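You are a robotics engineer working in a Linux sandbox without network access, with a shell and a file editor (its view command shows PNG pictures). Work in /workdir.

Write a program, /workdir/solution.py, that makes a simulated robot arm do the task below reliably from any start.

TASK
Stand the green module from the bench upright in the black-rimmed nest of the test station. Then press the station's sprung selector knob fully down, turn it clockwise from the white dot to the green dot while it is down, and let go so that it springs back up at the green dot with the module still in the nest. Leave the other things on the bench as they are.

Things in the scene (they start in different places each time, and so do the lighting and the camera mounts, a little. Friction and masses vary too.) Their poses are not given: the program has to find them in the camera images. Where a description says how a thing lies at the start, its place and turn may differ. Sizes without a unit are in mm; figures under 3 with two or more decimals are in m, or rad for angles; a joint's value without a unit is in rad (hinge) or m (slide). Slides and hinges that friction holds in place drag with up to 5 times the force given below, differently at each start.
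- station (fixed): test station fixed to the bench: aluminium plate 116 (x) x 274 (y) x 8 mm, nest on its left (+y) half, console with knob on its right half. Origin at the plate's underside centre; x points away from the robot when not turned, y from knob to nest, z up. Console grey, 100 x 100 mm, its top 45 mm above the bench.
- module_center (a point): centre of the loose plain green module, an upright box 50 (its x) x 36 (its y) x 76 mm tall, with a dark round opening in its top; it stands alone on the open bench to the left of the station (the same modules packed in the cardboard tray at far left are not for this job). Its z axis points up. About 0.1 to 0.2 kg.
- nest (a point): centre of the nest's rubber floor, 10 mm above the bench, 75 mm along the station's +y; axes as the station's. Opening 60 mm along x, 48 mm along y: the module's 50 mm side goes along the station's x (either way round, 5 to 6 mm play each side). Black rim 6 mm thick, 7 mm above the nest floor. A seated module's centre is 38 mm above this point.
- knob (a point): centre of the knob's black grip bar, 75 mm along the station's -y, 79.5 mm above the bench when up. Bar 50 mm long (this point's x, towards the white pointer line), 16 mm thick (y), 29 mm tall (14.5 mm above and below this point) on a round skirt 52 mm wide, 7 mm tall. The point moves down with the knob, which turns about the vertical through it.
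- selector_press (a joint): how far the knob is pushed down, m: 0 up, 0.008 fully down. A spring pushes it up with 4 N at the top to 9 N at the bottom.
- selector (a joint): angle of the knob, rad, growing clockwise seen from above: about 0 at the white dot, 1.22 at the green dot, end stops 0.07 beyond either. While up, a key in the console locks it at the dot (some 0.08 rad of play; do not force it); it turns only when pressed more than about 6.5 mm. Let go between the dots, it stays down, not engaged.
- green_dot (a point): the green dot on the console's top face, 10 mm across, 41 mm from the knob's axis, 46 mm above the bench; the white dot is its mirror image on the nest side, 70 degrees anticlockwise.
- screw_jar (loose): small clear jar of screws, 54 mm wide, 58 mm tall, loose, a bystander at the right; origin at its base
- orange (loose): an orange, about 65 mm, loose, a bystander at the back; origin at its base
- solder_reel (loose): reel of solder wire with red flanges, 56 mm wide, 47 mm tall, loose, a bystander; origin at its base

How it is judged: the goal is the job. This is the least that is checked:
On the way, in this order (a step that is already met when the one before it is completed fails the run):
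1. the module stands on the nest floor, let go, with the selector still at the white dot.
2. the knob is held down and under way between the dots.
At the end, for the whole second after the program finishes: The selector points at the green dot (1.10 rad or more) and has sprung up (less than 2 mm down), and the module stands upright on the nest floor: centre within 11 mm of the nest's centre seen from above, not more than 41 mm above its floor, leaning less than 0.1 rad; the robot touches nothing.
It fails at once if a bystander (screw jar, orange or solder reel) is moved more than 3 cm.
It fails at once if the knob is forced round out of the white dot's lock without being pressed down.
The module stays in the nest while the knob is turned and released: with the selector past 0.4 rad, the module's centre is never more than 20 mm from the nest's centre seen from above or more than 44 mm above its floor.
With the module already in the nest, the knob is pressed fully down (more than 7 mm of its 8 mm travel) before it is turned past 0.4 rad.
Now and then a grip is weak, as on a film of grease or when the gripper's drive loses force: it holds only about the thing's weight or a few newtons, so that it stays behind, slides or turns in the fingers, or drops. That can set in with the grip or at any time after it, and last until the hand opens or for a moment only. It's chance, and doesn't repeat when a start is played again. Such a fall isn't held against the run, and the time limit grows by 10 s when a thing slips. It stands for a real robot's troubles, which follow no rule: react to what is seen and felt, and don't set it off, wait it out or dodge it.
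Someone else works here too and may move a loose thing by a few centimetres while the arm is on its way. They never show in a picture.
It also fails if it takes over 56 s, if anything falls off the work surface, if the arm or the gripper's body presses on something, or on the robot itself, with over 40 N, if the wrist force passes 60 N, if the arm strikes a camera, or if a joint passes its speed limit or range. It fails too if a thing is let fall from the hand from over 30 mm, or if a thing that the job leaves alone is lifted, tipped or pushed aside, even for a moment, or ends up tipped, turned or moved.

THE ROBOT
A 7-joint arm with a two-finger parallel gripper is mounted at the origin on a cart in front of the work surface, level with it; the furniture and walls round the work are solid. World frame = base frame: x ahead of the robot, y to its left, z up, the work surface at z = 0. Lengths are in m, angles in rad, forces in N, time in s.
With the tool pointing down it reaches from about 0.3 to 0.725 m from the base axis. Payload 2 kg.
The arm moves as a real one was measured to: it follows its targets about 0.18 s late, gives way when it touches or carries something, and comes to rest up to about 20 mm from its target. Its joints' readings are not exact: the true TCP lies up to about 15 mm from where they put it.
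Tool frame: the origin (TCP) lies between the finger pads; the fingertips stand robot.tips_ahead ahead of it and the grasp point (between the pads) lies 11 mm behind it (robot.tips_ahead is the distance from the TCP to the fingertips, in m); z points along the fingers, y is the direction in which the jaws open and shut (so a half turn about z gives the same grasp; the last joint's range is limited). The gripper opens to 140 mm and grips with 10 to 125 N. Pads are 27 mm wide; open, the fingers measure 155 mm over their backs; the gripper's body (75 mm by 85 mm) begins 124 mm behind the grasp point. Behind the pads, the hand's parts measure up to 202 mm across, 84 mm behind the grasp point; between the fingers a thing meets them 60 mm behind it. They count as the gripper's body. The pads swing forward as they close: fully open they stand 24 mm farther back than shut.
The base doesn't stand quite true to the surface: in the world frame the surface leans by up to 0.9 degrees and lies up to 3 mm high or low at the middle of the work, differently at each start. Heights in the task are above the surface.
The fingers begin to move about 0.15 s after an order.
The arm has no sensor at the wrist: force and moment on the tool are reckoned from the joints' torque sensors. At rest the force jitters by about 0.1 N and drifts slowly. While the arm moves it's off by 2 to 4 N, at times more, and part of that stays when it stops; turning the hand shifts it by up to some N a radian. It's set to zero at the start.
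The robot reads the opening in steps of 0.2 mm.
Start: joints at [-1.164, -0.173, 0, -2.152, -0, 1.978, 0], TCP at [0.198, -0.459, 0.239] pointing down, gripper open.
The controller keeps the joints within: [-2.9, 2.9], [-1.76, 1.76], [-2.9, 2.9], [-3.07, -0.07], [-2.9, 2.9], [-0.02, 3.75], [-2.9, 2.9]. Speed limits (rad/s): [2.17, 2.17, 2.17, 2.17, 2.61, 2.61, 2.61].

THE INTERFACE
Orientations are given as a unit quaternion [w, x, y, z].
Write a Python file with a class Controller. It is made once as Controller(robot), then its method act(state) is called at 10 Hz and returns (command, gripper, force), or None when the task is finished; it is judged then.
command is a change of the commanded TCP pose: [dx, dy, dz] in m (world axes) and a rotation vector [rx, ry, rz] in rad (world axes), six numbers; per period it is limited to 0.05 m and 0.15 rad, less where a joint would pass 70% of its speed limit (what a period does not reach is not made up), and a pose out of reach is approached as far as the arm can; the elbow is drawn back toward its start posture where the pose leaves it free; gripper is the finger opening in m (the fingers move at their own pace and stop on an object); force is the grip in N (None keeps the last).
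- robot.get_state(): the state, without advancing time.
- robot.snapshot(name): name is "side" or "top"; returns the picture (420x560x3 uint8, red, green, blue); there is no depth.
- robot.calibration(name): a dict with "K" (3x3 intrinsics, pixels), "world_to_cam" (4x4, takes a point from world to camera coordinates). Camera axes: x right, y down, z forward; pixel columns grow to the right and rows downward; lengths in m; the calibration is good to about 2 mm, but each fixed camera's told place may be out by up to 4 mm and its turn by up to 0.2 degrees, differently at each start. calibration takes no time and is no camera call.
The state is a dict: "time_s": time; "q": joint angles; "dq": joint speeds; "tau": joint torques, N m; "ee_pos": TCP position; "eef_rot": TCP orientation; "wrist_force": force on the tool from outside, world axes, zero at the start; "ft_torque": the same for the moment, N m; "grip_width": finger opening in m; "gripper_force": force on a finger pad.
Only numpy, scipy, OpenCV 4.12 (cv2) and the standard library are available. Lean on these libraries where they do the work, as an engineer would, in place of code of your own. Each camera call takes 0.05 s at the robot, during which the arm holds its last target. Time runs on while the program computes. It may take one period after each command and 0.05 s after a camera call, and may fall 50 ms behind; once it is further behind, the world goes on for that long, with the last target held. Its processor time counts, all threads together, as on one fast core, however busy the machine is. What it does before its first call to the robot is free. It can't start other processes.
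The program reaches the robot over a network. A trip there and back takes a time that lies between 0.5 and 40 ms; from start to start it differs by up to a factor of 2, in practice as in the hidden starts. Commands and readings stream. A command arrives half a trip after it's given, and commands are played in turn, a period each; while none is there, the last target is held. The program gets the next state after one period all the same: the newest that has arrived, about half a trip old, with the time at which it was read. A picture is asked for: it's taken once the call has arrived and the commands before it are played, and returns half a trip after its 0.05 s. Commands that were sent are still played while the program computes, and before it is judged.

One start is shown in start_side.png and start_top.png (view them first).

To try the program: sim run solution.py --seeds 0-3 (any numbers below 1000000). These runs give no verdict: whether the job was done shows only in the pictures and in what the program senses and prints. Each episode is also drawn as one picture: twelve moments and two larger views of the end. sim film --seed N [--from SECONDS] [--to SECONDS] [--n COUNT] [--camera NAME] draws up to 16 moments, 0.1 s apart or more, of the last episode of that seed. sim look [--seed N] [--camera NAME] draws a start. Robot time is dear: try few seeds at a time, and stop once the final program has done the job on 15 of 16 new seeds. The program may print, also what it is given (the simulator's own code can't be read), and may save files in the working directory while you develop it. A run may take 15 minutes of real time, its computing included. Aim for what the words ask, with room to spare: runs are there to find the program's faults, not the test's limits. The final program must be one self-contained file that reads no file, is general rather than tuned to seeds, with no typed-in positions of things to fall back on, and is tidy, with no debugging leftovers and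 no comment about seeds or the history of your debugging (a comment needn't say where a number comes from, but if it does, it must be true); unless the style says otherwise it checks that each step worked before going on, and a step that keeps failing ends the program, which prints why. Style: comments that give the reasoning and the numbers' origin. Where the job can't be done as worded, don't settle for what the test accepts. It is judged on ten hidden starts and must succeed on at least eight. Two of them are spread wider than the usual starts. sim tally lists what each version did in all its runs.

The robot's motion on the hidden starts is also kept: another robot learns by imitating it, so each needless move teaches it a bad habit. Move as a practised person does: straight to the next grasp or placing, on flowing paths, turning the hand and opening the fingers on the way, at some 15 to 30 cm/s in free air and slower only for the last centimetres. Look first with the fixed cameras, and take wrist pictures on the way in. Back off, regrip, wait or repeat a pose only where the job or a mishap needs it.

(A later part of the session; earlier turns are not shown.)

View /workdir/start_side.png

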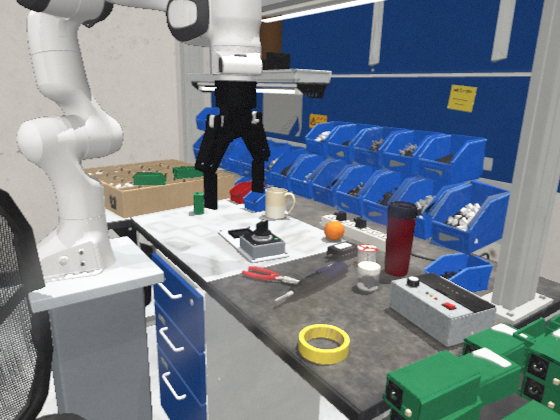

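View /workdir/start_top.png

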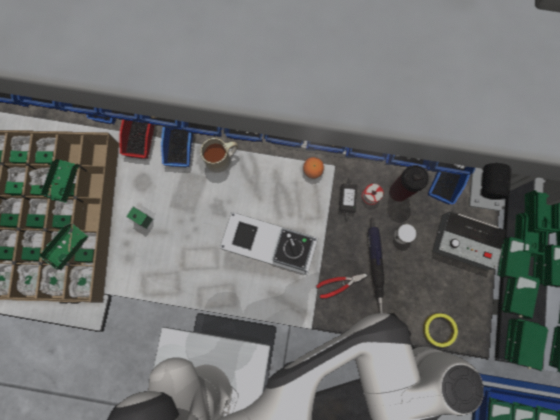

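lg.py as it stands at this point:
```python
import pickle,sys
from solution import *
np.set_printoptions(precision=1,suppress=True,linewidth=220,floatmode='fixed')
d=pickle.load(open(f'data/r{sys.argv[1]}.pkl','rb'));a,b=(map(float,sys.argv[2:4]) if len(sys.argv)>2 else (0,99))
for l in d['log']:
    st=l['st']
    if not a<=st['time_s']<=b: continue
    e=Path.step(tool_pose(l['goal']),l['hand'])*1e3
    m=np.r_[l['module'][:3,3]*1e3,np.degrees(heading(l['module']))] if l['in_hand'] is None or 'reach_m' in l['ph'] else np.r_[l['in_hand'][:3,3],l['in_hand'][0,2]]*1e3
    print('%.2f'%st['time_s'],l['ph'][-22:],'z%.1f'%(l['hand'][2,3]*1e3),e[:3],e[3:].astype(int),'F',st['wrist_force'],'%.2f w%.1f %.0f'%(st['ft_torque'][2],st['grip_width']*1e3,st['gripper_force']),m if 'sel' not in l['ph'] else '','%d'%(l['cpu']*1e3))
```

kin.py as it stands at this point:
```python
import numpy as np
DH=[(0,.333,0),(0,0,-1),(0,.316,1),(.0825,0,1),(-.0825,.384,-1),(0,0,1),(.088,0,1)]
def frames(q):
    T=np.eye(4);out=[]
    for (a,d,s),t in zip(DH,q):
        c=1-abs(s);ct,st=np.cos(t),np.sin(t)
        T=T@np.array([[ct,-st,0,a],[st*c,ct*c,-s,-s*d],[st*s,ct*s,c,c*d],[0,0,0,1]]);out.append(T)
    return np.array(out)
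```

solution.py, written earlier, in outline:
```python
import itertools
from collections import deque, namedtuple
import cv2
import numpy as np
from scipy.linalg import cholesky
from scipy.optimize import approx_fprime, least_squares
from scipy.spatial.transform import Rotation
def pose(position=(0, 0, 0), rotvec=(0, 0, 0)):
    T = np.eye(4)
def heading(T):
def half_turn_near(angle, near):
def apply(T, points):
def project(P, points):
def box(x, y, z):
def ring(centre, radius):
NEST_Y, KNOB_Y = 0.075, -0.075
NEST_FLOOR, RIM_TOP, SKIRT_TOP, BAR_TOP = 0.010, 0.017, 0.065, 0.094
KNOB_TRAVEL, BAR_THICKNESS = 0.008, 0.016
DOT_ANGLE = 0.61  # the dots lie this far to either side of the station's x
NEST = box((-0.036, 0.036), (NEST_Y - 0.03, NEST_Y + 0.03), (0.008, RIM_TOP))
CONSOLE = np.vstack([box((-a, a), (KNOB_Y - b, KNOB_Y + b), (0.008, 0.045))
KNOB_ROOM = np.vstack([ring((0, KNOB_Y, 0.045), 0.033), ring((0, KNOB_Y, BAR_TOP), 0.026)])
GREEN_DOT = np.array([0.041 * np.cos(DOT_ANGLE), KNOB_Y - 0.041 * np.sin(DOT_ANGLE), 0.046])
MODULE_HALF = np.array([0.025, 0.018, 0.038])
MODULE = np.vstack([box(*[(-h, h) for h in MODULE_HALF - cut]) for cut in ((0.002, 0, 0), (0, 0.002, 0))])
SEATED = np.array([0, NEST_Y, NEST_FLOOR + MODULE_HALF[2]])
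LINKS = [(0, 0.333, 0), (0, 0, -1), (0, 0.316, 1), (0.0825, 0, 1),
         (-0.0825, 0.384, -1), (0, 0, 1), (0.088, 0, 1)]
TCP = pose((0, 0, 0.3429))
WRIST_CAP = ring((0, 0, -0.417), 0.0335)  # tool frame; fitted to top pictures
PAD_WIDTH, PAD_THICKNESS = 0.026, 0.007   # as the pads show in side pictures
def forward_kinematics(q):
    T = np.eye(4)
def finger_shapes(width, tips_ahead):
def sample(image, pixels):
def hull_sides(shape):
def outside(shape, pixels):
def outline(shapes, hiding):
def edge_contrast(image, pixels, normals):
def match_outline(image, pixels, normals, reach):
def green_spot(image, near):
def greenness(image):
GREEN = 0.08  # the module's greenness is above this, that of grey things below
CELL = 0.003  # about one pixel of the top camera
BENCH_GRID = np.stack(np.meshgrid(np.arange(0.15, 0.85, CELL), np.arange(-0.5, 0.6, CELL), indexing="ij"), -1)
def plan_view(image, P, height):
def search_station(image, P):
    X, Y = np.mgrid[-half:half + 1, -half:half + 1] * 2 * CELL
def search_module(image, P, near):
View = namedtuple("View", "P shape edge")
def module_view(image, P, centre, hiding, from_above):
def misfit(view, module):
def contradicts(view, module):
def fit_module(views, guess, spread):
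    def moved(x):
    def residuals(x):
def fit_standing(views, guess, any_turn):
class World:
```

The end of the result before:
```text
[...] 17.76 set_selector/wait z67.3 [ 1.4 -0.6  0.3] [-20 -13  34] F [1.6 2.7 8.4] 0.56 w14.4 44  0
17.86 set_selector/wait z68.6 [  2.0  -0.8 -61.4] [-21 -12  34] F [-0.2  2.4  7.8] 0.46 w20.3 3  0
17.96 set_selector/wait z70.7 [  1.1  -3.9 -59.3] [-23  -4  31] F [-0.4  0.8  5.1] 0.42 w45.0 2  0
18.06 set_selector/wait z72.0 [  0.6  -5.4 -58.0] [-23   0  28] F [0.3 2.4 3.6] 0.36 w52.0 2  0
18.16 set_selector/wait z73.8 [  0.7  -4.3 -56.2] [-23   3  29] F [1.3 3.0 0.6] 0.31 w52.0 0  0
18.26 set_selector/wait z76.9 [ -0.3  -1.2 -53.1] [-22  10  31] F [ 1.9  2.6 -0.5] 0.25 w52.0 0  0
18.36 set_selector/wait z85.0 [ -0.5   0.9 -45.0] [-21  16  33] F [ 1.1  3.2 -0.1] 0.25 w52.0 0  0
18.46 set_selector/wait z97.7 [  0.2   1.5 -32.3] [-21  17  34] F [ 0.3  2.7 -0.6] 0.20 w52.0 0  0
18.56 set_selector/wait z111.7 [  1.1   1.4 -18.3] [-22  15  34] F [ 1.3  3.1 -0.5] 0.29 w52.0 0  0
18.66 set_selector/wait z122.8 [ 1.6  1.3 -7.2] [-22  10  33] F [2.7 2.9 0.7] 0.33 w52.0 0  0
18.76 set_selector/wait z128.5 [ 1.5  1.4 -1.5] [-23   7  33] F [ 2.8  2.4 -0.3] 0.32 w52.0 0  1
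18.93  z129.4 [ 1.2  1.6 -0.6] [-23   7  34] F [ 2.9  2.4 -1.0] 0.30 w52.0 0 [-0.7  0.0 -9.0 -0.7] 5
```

```bash
cd /workdir; cat > end.py <<'E'
import pickle,sys
from solution import *
def rect(img,P,z,res=.001):
    X,Y=np.mgrid[.065:-.065:-res,.145:-.145:-res]
    uv=project(P,np.dstack([X,Y,X*0+z])).astype(np.float32)
    return cv2.remap(img,uv[...,0],uv[...,1],cv2.INTER_CUBIC)
class R:
    def __init__(s,d):s.d=d
    def calibration(s,n):return s.d['cal'][n]
def load(s):
    d=pickle.load(open(f'data/r{s}.pkl','rb'));W=World(R(d));W.error=d['err'];W.station_guess=d['guess'];return d,W
def crop(W,p,z=6):
    c=np.round(project(W.camera(p[0])@W.station(),[0,0,.05]))
    return cv2.resize(np.ascontiguousarray(cv2.getRectSubPix(p[1],(101,61),tuple(c))[...,::-1]),None,fx=z,fy=z,interpolation=cv2.INTER_NEAREST)
if __name__=='__main__':
  rows=[]
  for s in sys.argv[1:]:
    d,W=load(s);P=d['pics']
    rows.append(np.hstack([crop(W,P[i]['p']) for i in (1,-3,-2)]))
  cv2.imwrite('a.png',np.vstack(rows))
E
python3 end.py 0 1; python3 lg.py 0 4.5 12.5 | cut -c1-140
```

View /workdir/a.png

```text
4.56 at_module/reach_module z55.0 [ 4.6 -0.9 19.2] [15 12 29] F [-6.2 -6.4 -0.7] 0.46 w71.9 0 [482.4 144.9  39.7  52.0] 0
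4.66 at_module/reach_module z42.8 [ 2.5 -1.3  7.1] [13 14 28] F [-7.6 -6.7 -1.2] 0.51 w71.9 0 [482.4 144.9  39.7  52.0] 0
4.76 t_module/close_on/wait z34.7 [ 0.8 -1.0 -1.0] [12 15 25] F [-6.6 -6.5 -1.7] 0.46 w71.9 0 [482.4 144.9  39.7  52.0] 1
4.86 t_module/close_on/wait z31.1 [-0.2 -0.5 -4.7] [10 15 22] F [-7.1 -6.7 -1.5] 0.49 w71.9 0 [482.4 144.9  39.7  52.0] 0
4.96 t_module/close_on/wait z30.6 [-0.4  0.2 -5.1] [ 9 14 19] F [-7.0 -6.2 -1.3] 0.49 w66.0 0 [482.4 144.9  39.7  52.0] 0
5.06 t_module/close_on/wait z30.5 [-0.3  0.8 -5.2] [ 8 13 17] F [-6.9 -6.5 -1.2] 0.49 w41.2 0 [482.4 144.9  39.7  52.0] 0
5.16 seat_module/close_on z31.1 [ 0.2  1.0 -4.6] [ 6 11 15] F [-7.7 -6.5 -3.3] 0.50 w35.8 39 [482.4 144.9  39.7  52.0] 0
5.26 seat_module/carry/wait z30.7 [-94.9 182.2 -23.2] [  12    7 1263] F [-7.9 -6.5 -0.9] 0.53 w35.8 39 [-0.4  0.0 -9.0  0.0] 0
5.36 seat_module/carry/wait z30.7 [-94.9 182.2 -23.3] [  11    7 1263] F [-8.3 -6.5  0.7] 0.51 w35.8 39 [-0.4  0.0 -9.0  0.0] 0
5.46 seat_module/carry/wait z30.8 [-94.8 182.2 -23.2] [  10    8 1264] F [-7.7 -6.6 -1.7] 0.52 w35.8 39 [-0.4  0.0 -9.0  0.0] 0
5.56 seat_module/carry/wait z31.3 [-94.4 181.8 -22.7] [   8    7 1263] F [-7.7 -6.7 -3.4] 0.50 w35.8 39 [-0.4  0.0 -9.0  0.0] 0
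5.66 seat_module/carry/wait z34.4 [-92.4 181.3 -19.6] [   3    2 1262] F [-7.5 -6.7 -4.1] 0.50 w35.8 39 [-0.4  0.0 -9.0  0.0] 0
5.76 seat_module/carry z40.6 [-90.4 180.1 -13.4] [  -2   -2 1259] F [-6.8 -6.0 -4.0] 0.45 w35.8 39 [-0.4  0.0 -9.0  0.0] 0
5.92 seat_module/carry z53.3 [-87.8 174.3   0.9] [ -12   -4 1226] F [-6.3 -6.0 -3.4] 0.43 w35.8 39 [  0.5  -0.0 -10.6   0.9] 7
6.03 seat_module/carry z58.5 [-86.3 169.0   6.1] [ -16   -5 1194] F [-7.0 -4.5 -3.0] 0.40 w35.8 38 [  0.5  -0.0 -10.6   0.9] 0
6.12 seat_module/carry z60.9 [-84.0 162.2   8.5] [ -18   -5 1139] F [-7.1 -3.5 -4.4] 0.39 w35.8 38 [  0.5  -0.0 -10.6   0.9] 0
6.30 seat_module/carry z64.1 [-76.3 141.0  11.6] [-20  -4 985] F [-7.0 -3.3 -3.5] 0.34 w35.8 39 [  0.7  -0.0 -10.5   0.5] 7
6.40 seat_module/carry z65.9 [-71.2 128.3  13.5] [-22  -4 909] F [-6.0 -4.9 -2.3] 0.33 w35.8 39 [  0.7  -0.0 -10.5   0.5] 0
6.50 seat_module/carry z66.9 [-66.3 117.6  14.4] [-22  -4 826] F [-8.1 -3.1 -2.0] 0.40 w35.8 39 [  0.7  -0.0 -10.5   0.5] 0
6.67 seat_module/carry z67.4 [-52.0  91.0  14.9] [-22  -1 620] F [-7.1 -0.5 -2.6] 0.31 w35.8 39 [  0.7  -0.0 -10.5   0.5] 5
6.77 seat_module/carry z66.4 [-41.4  71.9  13.9] [-24   0 512] F [-7.1 -3.2 -3.7] 0.32 w35.8 39 [  0.7  -0.0 -10.5   0.5] 0
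6.87 seat_module/carry z64.5 [-33.0  56.1  12.0] [-25   3 415] F [-7.9  0.5 -3.7] 0.34 w35.8 39 [  0.7  -0.0 -10.5   0.5] 0
7.03 seat_module/carry z62.0 [-16.3  29.8   8.9] [-25   7 230] F [-5.6 -2.3 -4.6] 0.21 w35.8 39 [ 2.9 -0.0 -9.9  1.2] 8
7.13 seat_module/carry z60.6 [-8.5 16.9  7.5] [-24   8 153] F [-5.6 -0.6 -1.9] 0.26 w35.8 39 [ 2.9 -0.0 -9.9  1.2] 0
7.23 seat_module/carry z59.2 [-3.3  8.8  6.0] [-22   9  90] F [-4.3  0.9 -3.5] 0.19 w35.8 39 [ 2.9 -0.0 -9.9  1.2] 0
7.41 seat_module/carry z57.5 [2.0 0.6 3.9] [-20   7  10] F [-4.1 -1.5 -3.3] 0.12 w35.8 39 [ 2.2 -0.0 -9.4 -0.9] 12
7.51 seat_module/carry z56.1 [ 2.6 -0.5  2.4] [-18   8  -6] F [-3.4 -0.9 -3.5] 0.10 w35.8 39 [ 2.2 -0.0 -9.4 -0.9] 0
7.61 seat_module/carry z54.9 [ 2.2 -0.3  1.2] [-17  10 -12] F [-3.0 -0.4 -3.2] 0.10 w35.8 39 [ 2.2 -0.0 -9.4 -0.9] 0
7.78 odule/lower/touch_down z53.6 [1.6 0.3 3.0] [-14  12 -15] F [-2.6  0.2 -3.7] 0.10 w35.8 39 [ 2.2 -0.0 -9.4 -0.9] 2
7.88 odule/lower/touch_down z53.5 [1.6 0.4 5.9] [-14  12 -16] F [-2.4  0.1 -3.5] 0.09 w35.8 39 [ 2.2 -0.0 -9.4 -0.9] 0
7.97 odule/lower/touch_down z53.3 [1.4 0.3 8.7] [-13  13 -17] F [-2.6 -0.1 -3.2] 0.10 w35.8 39 [ 2.2 -0.0 -9.4 -0.9] 0
8.07 odule/lower/touch_down z52.2 [ 0.9  0.0 10.6] [-13  15 -18] F [-2.0  0.5 -3.0] 0.11 w35.8 39 [ 2.2 -0.0 -9.4 -0.9] 0
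8.18 odule/lower/touch_down z50.1 [-0.2 -0.4 11.4] [-12  18 -20] F [-2.5  0.3 -2.8] 0.11 w35.8 39 [ 2.2 -0.0 -9.4 -0.9] 1
8.28 odule/lower/touch_down z47.3 [-1.3 -0.7 11.7] [-11  22 -21] F [-3.5 -0.2 -2.1] 0.12 w35.8 39 [ 2.2 -0.0 -9.4 -0.9] 0
8.38 odule/lower/touch_down z44.4 [-1.2 -0.8 11.8] [-11  23 -22] F [-4.1 -0.8 -1.9] 0.13 w35.8 39 [ 2.2 -0.0 -9.4 -0.9] 0
8.47 odule/lower/touch_down z41.4 [-0.4 -0.8 11.8] [-10  21 -22] F [-4.0 -0.8 -1.5] 0.13 w35.8 39 [ 2.2 -0.0 -9.4 -0.9] 0
8.57 at_module/release/wait z40.7 [ 0.1 -0.8 -0.0] [ -9  20 -23] F [-6.5 -0.3  3.9] 0.16 w35.8 39 [ 2.2 -0.0 -9.4 -0.9] 0
8.68 at_module/release/wait z40.7 [ 0.1 -0.8 -0.1] [ -8  20 -24] F [-7.1 -0.4  5.1] 0.16 w35.8 39 [ 2.2 -0.0 -9.4 -0.9] 0
8.78 set_selector/wait z40.6 [ 48.2 141.4 -89.4] [ -13   17 -634] F [-4.0 -0.4 -0.5] 0.14 w41.7 0  0
8.88 set_selector/wait z40.8 [ 49.6 141.6 -89.2] [ -12   13 -633] F [-4.2 -0.1 -0.4] 0.16 w66.5 0  0
8.97 set_selector/wait z40.9 [ 50.1 142.0 -89.1] [ -11   12 -633] F [-4.4 -0.7 -0.3] 0.16 w71.9 0  0
9.07 set_selector/wait z42.3 [ 50.8 142.3 -87.7] [ -10   10 -633] F [-5.2 -1.1 -1.2] 0.17 w71.9 0  1
9.18 set_selector/wait z47.8 [ 53.4 142.4 -82.2] [  -7    1 -633] F [-4.5 -0.1 -1.3] 0.17 w71.9 0  0
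9.28 set_selector/wait z59.0 [ 55.0 142.6 -71.0] [  -4   -5 -632] F [-5.0 -0.2 -0.3] 0.19 w71.9 0  0
9.38 set_selector/wait z76.0 [ 54.9 142.9 -54.0] [  -1   -6 -631] F [-3.4  0.2 -2.2] 0.13 w71.9 0  0
9.47 set_selector/wait z96.1 [ 54.1 142.7 -33.9] [   0   -8 -623] F [-3.5 -1.3 -2.1] 0.09 w71.9 0  0
9.57 set_selector/wait z115.0 [ 52.1 139.7 -15.0] [   2   -9 -600] F [-5.4  0.3 -0.3] 0.21 w71.9 0  0
9.74 set_selector/wait z134.6 [ 45.8 122.6   4.6] [   4  -10 -517] F [-4.9 -0.2 -0.3] 0.18 w71.9 0  4
9.84 set_selector/wait z138.4 [ 42.2 106.7   8.4] [   7   -9 -463] F [-4.3 -1.4  1.1] 0.15 w71.9 0  0
9.94 set_selector/wait z137.3 [37.8 90.0  7.3] [   7   -6 -394] F [-4.8 -0.7  1.0] 0.22 w66.0 0  0
10.04 set_selector/wait z134.0 [30.2 69.1  4.0] [   9    0 -303] F [-6.6  0.0 -1.1] 0.34 w52.1 0  0
10.22 set_selector/wait z129.3 [14.0 29.5 54.3] [  13    9 -159] F [-6.1 -3.9 -2.0] 0.28 w52.0 0  3
10.32 set_selector/wait z128.4 [ 6.7 13.3 53.4] [  15   11 -105] F [-6.3 -4.9 -0.5] 0.29 w52.0 0  0
10.42 set_selector/wait z128.3 [ 2.5  5.3 53.3] [ 16  12 -64] F [-6.3 -2.7 -0.3] 0.33 w52.0 0  0
10.52 set_selector/wait z127.4 [-0.6  2.4 52.4] [ 17  14 -33] F [-6.4 -1.9 -0.8] 0.34 w52.0 0  0
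10.68 set_selector/wait z121.4 [-4.6  3.6 46.4] [ 19  18 -13] F [-5.3 -2.8  0.3] 0.29 w52.0 0  6
10.78 set_selector/wait z116.1 [-6.5  4.7 41.1] [18 16 -9] F [-6.7 -2.4  0.7] 0.35 w52.0 0  0
10.88 set_selector/wait z110.1 [-7.4  5.4 35.1] [16 13 -6] F [-7.0 -2.0  2.2] 0.36 w52.0 0  0
10.98 set_selector/wait z100.8 [-7.3  5.3 25.8] [13 10 -4] F [-6.2 -2.5 -0.7] 0.32 w52.0 0  0
11.08 set_selector/wait z90.1 [-7.0  4.9 15.1] [11  9 -2] F [-7.1 -3.0 -1.8] 0.36 w52.0 0  0
11.18 set_selector/wait z80.9 [-6.2  4.1  5.9] [10 10 -1] F [-7.4 -3.3 -2.5] 0.39 w52.0 0  0
11.28 set_selector/wait z74.6 [-5.3  3.2 -0.4] [ 9 11 -1] F [-8.2 -3.5 -2.6] 0.42 w52.0 0  1
11.38 set_selector/wait z71.9 [-4.9  2.5 -3.1] [ 8 10 -1] F [-9.9 -2.2  0.6] 0.43 w52.0 2  0
11.48 set_selector/wait z72.0 [-4.8  2.5 -3.0] [ 9 10 -1] F [-10.6  -2.3   1.0] 0.42 w52.0 2  0
11.58 set_selector/wait z72.0 [-4.8  2.5 -3.0] [ 9 10 -2] F [-10.5  -2.2   1.3] 0.41 w52.0 2  0
11.68 set_selector/wait z72.1 [-4.7  2.5 -2.9] [ 9 10 -2] F [-10.9  -1.9   1.5] 0.40 w52.0 2  0
11.78 set_selector/wait z72.2 [-4.6  2.5 -2.8] [10  9 -2] F [-11.0  -2.0   1.3] 0.39 w52.0 2  0
11.88 set_selector/wait z72.2 [-4.5  2.4 -2.8] [10  9 -2] F [-11.5  -1.9   1.1] 0.38 w52.0 2  0
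11.98 set_selector/wait z72.3 [-4.3  2.4 -2.7] [10  9 -2] F [-11.2  -1.9   0.7] 0.38 w52.0 2  0
12.08 set_selector/wait z73.3 [-2.5  1.8 -1.7] [ 9  4 -2] F [-8.0 -3.1 -2.2] 0.41 w52.0 0  0
12.18 selector/close_on/wait z74.6 [-0.2  1.2 -0.4] [ 8  0 -2] F [-7.7 -2.9 -2.8] 0.40 w52.0 0  0
12.28 selector/close_on/wait z75.6 [1.1 0.8 0.6] [ 7 -2 -2] F [-8.2 -2.6 -2.3] 0.41 w52.0 0  0
12.38 selector/close_on/wait z76.1 [1.8 0.7 1.1] [ 7 -4 -2] F [-8.5 -2.2 -1.8] 0.43 w46.0 0  0
12.48 selector/close_on/wait z76.2 [2.0 0.7 1.2] [ 7 -4 -2] F [-8.2 -2.2 -2.1] 0.41 w21.3 0  0
```

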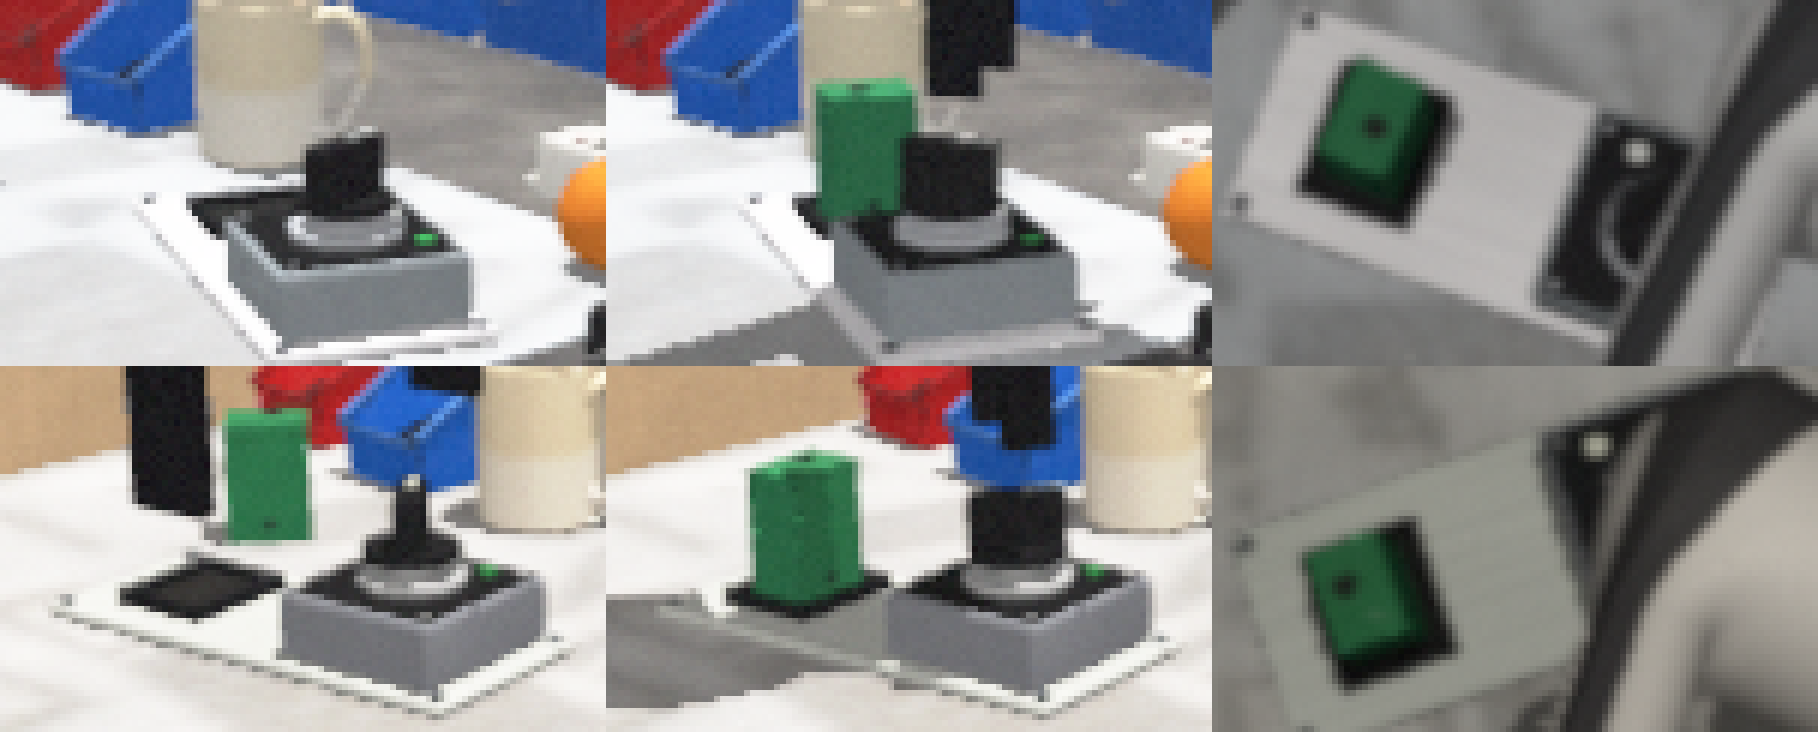

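```bash
cd /workdir; cat > idf.py <<'E'
import pickle,sys
from solution import *
from kin import frames
np.set_printoptions(precision=3,suppress=True,linewidth=200)
def jac(q):
    F=frames(q);p=F[-1,:3,3]+.3429*F[-1,:3,2]
    return np.vstack([np.cross(F[:,:3,2],p-F[:,:3,3]).T,F[:,:3,2].T])
def load(n):
    d=pickle.load(open(f'data/{n}.pkl','rb'));L=d['log']
    if n[0]=='e':
        S=[l[0] for l in L];P=np.array([np.r_[l[1],0,0,l[2]] for l in L]);C=np.diff(np.vstack([np.r_[S[0]['ee_pos'],0,0,-1.164],P]),axis=0)
        ok=np.array([not(s['ee_pos'][2]<.072 and s['time_s']>15) for s in S])
    else:
        L=[l for l in L if l['c'] is not None];S=[l['st'] for l in L];C=np.array([l['c'][0] for l in L])
        ok=np.array([not(('sel' in l['ph'] and l['hand'][2,3]<.077 and l['st']['grip_width']<.06) or 'release' in l['ph']) for l in L])
    T=forward_kinematics(np.array([-1.164,-.173,0,-2.152,0,1.978,0]));cm=[T.copy()]
    for c in C: T[:3,3]+=c[:3];T[:3,:3]=pose(rotvec=c[3:])[:3,:3]@T[:3,:3];cm.append(T.copy())
    t=np.array([s['time_s'] for s in S]);ts=np.r_[t[1:]-.1,t[-1]];q=np.array([s['q'] for s in S])
    return dict(t=t,tk=np.c_[ts,ts+.098].ravel(),cm=np.array([x for a,b in zip(cm,cm[1:]) for x in (a,b)]).reshape(-1,16),q=q,J=np.array([jac(x) for x in q]),H=np.array([forward_kinematics(x) for x in q]),ok=ok,load=np.array([.03<s['grip_width']<.04 for s in S]))
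D=[load(n) for n in sys.argv[1:]]
def err(d,lag,sp):
    C=np.mean([np.array([np.interp(d['t']-lag-o*sp,d['tk'],c) for c in d['cm'].T]).T for o in np.linspace(-1,1,7)],0).reshape(-1,4,4)
    R=C[:,:3,:3]@d['H'][:,:3,:3].transpose(0,2,1)
    return np.c_[C[:,:3,3]-d['H'][:,:3,3],(R[:,2,1]-R[:,1,2])/2,(R[:,0,2]-R[:,2,0])/2,(R[:,1,0]-R[:,0,1])/2]
Wt=np.r_[1,1,1,.15,.15,.1]*1e3
def res(x,d):
    f,de,lag,sp,kx,kr,w=x[:7],np.exp(x[7]),x[8],x[9],x[10],x[11],x[12]
    s=np.zeros(7);S=[]
    for dq in np.diff(d['q'],axis=0,prepend=d['q'][:1]): s=s+(np.sign(dq)-s)*(1-np.exp(-abs(dq)/de));S.append(s)
    J=d['J'];K=J.transpose(0,2,1)@(np.r_[[kx*750]*3,[kr*15]*3][:,None]*J)+np.diag([40,30,50,25,35,25,10])
    tau=f*np.array(S)+w*J[:,2]*d['load'][:,None]
    r=((err(d,lag,sp)-(J@np.linalg.solve(K,tau[...,None]))[...,0])*Wt)[d['ok']]
    return r-r.mean(0)
x0=np.r_[[.3]*7,-6,.25,.12,1,1,1]
print('none',np.vstack([res(np.r_[[0]*7,x0[7:12],0],d) for d in D]).std(0))
r=least_squares(lambda x:np.vstack([res(x,d) for d in D]).ravel(),x0,diff_step=1e-3,loss='soft_l1');print(r.x,np.exp(r.x[7]),r.fun.reshape(-1,6).std(0))
for d in D:
    r1=least_squares(lambda x:res(np.r_[x,r.x[9:]],d).ravel(),r.x[:9],diff_step=1e-3,loss='soft_l1');print(r1.x,r1.fun.reshape(-1,6).std(0))
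E
python3 idf.py e0 e1 r0 r1
```

```text
none [4.626 5.014 2.612 1.462 1.437 1.902]
[-0.165  0.728 -0.211  0.878  0.732  0.701  0.427 -9.918  0.203  0.113  0.318  0.714  0.631] 4.929685644718621e-05 [2.304 2.485 2.314 0.816 0.71  0.9  ]
[-0.149  0.622 -0.196  0.924  0.757  0.676  0.425 -9.77   0.212] [1.799 1.424 2.061 0.787 0.67  0.566]
[-0.1    0.688 -0.017  0.845  0.759  0.757  0.408 -9.933  0.21 ] [1.921 1.58  2.291 0.702 0.734 0.506]
[-0.48   0.769 -0.259  0.863  0.71   0.668  0.399 -9.998  0.193] [2.793 3.254 2.545 1.069 0.678 0.983]
[-0.142  0.83  -1.039  0.689  0.537  0.71   0.462 -9.759  0.207] [2.814 2.737 2.456 0.781 0.698 1.49 ]
```

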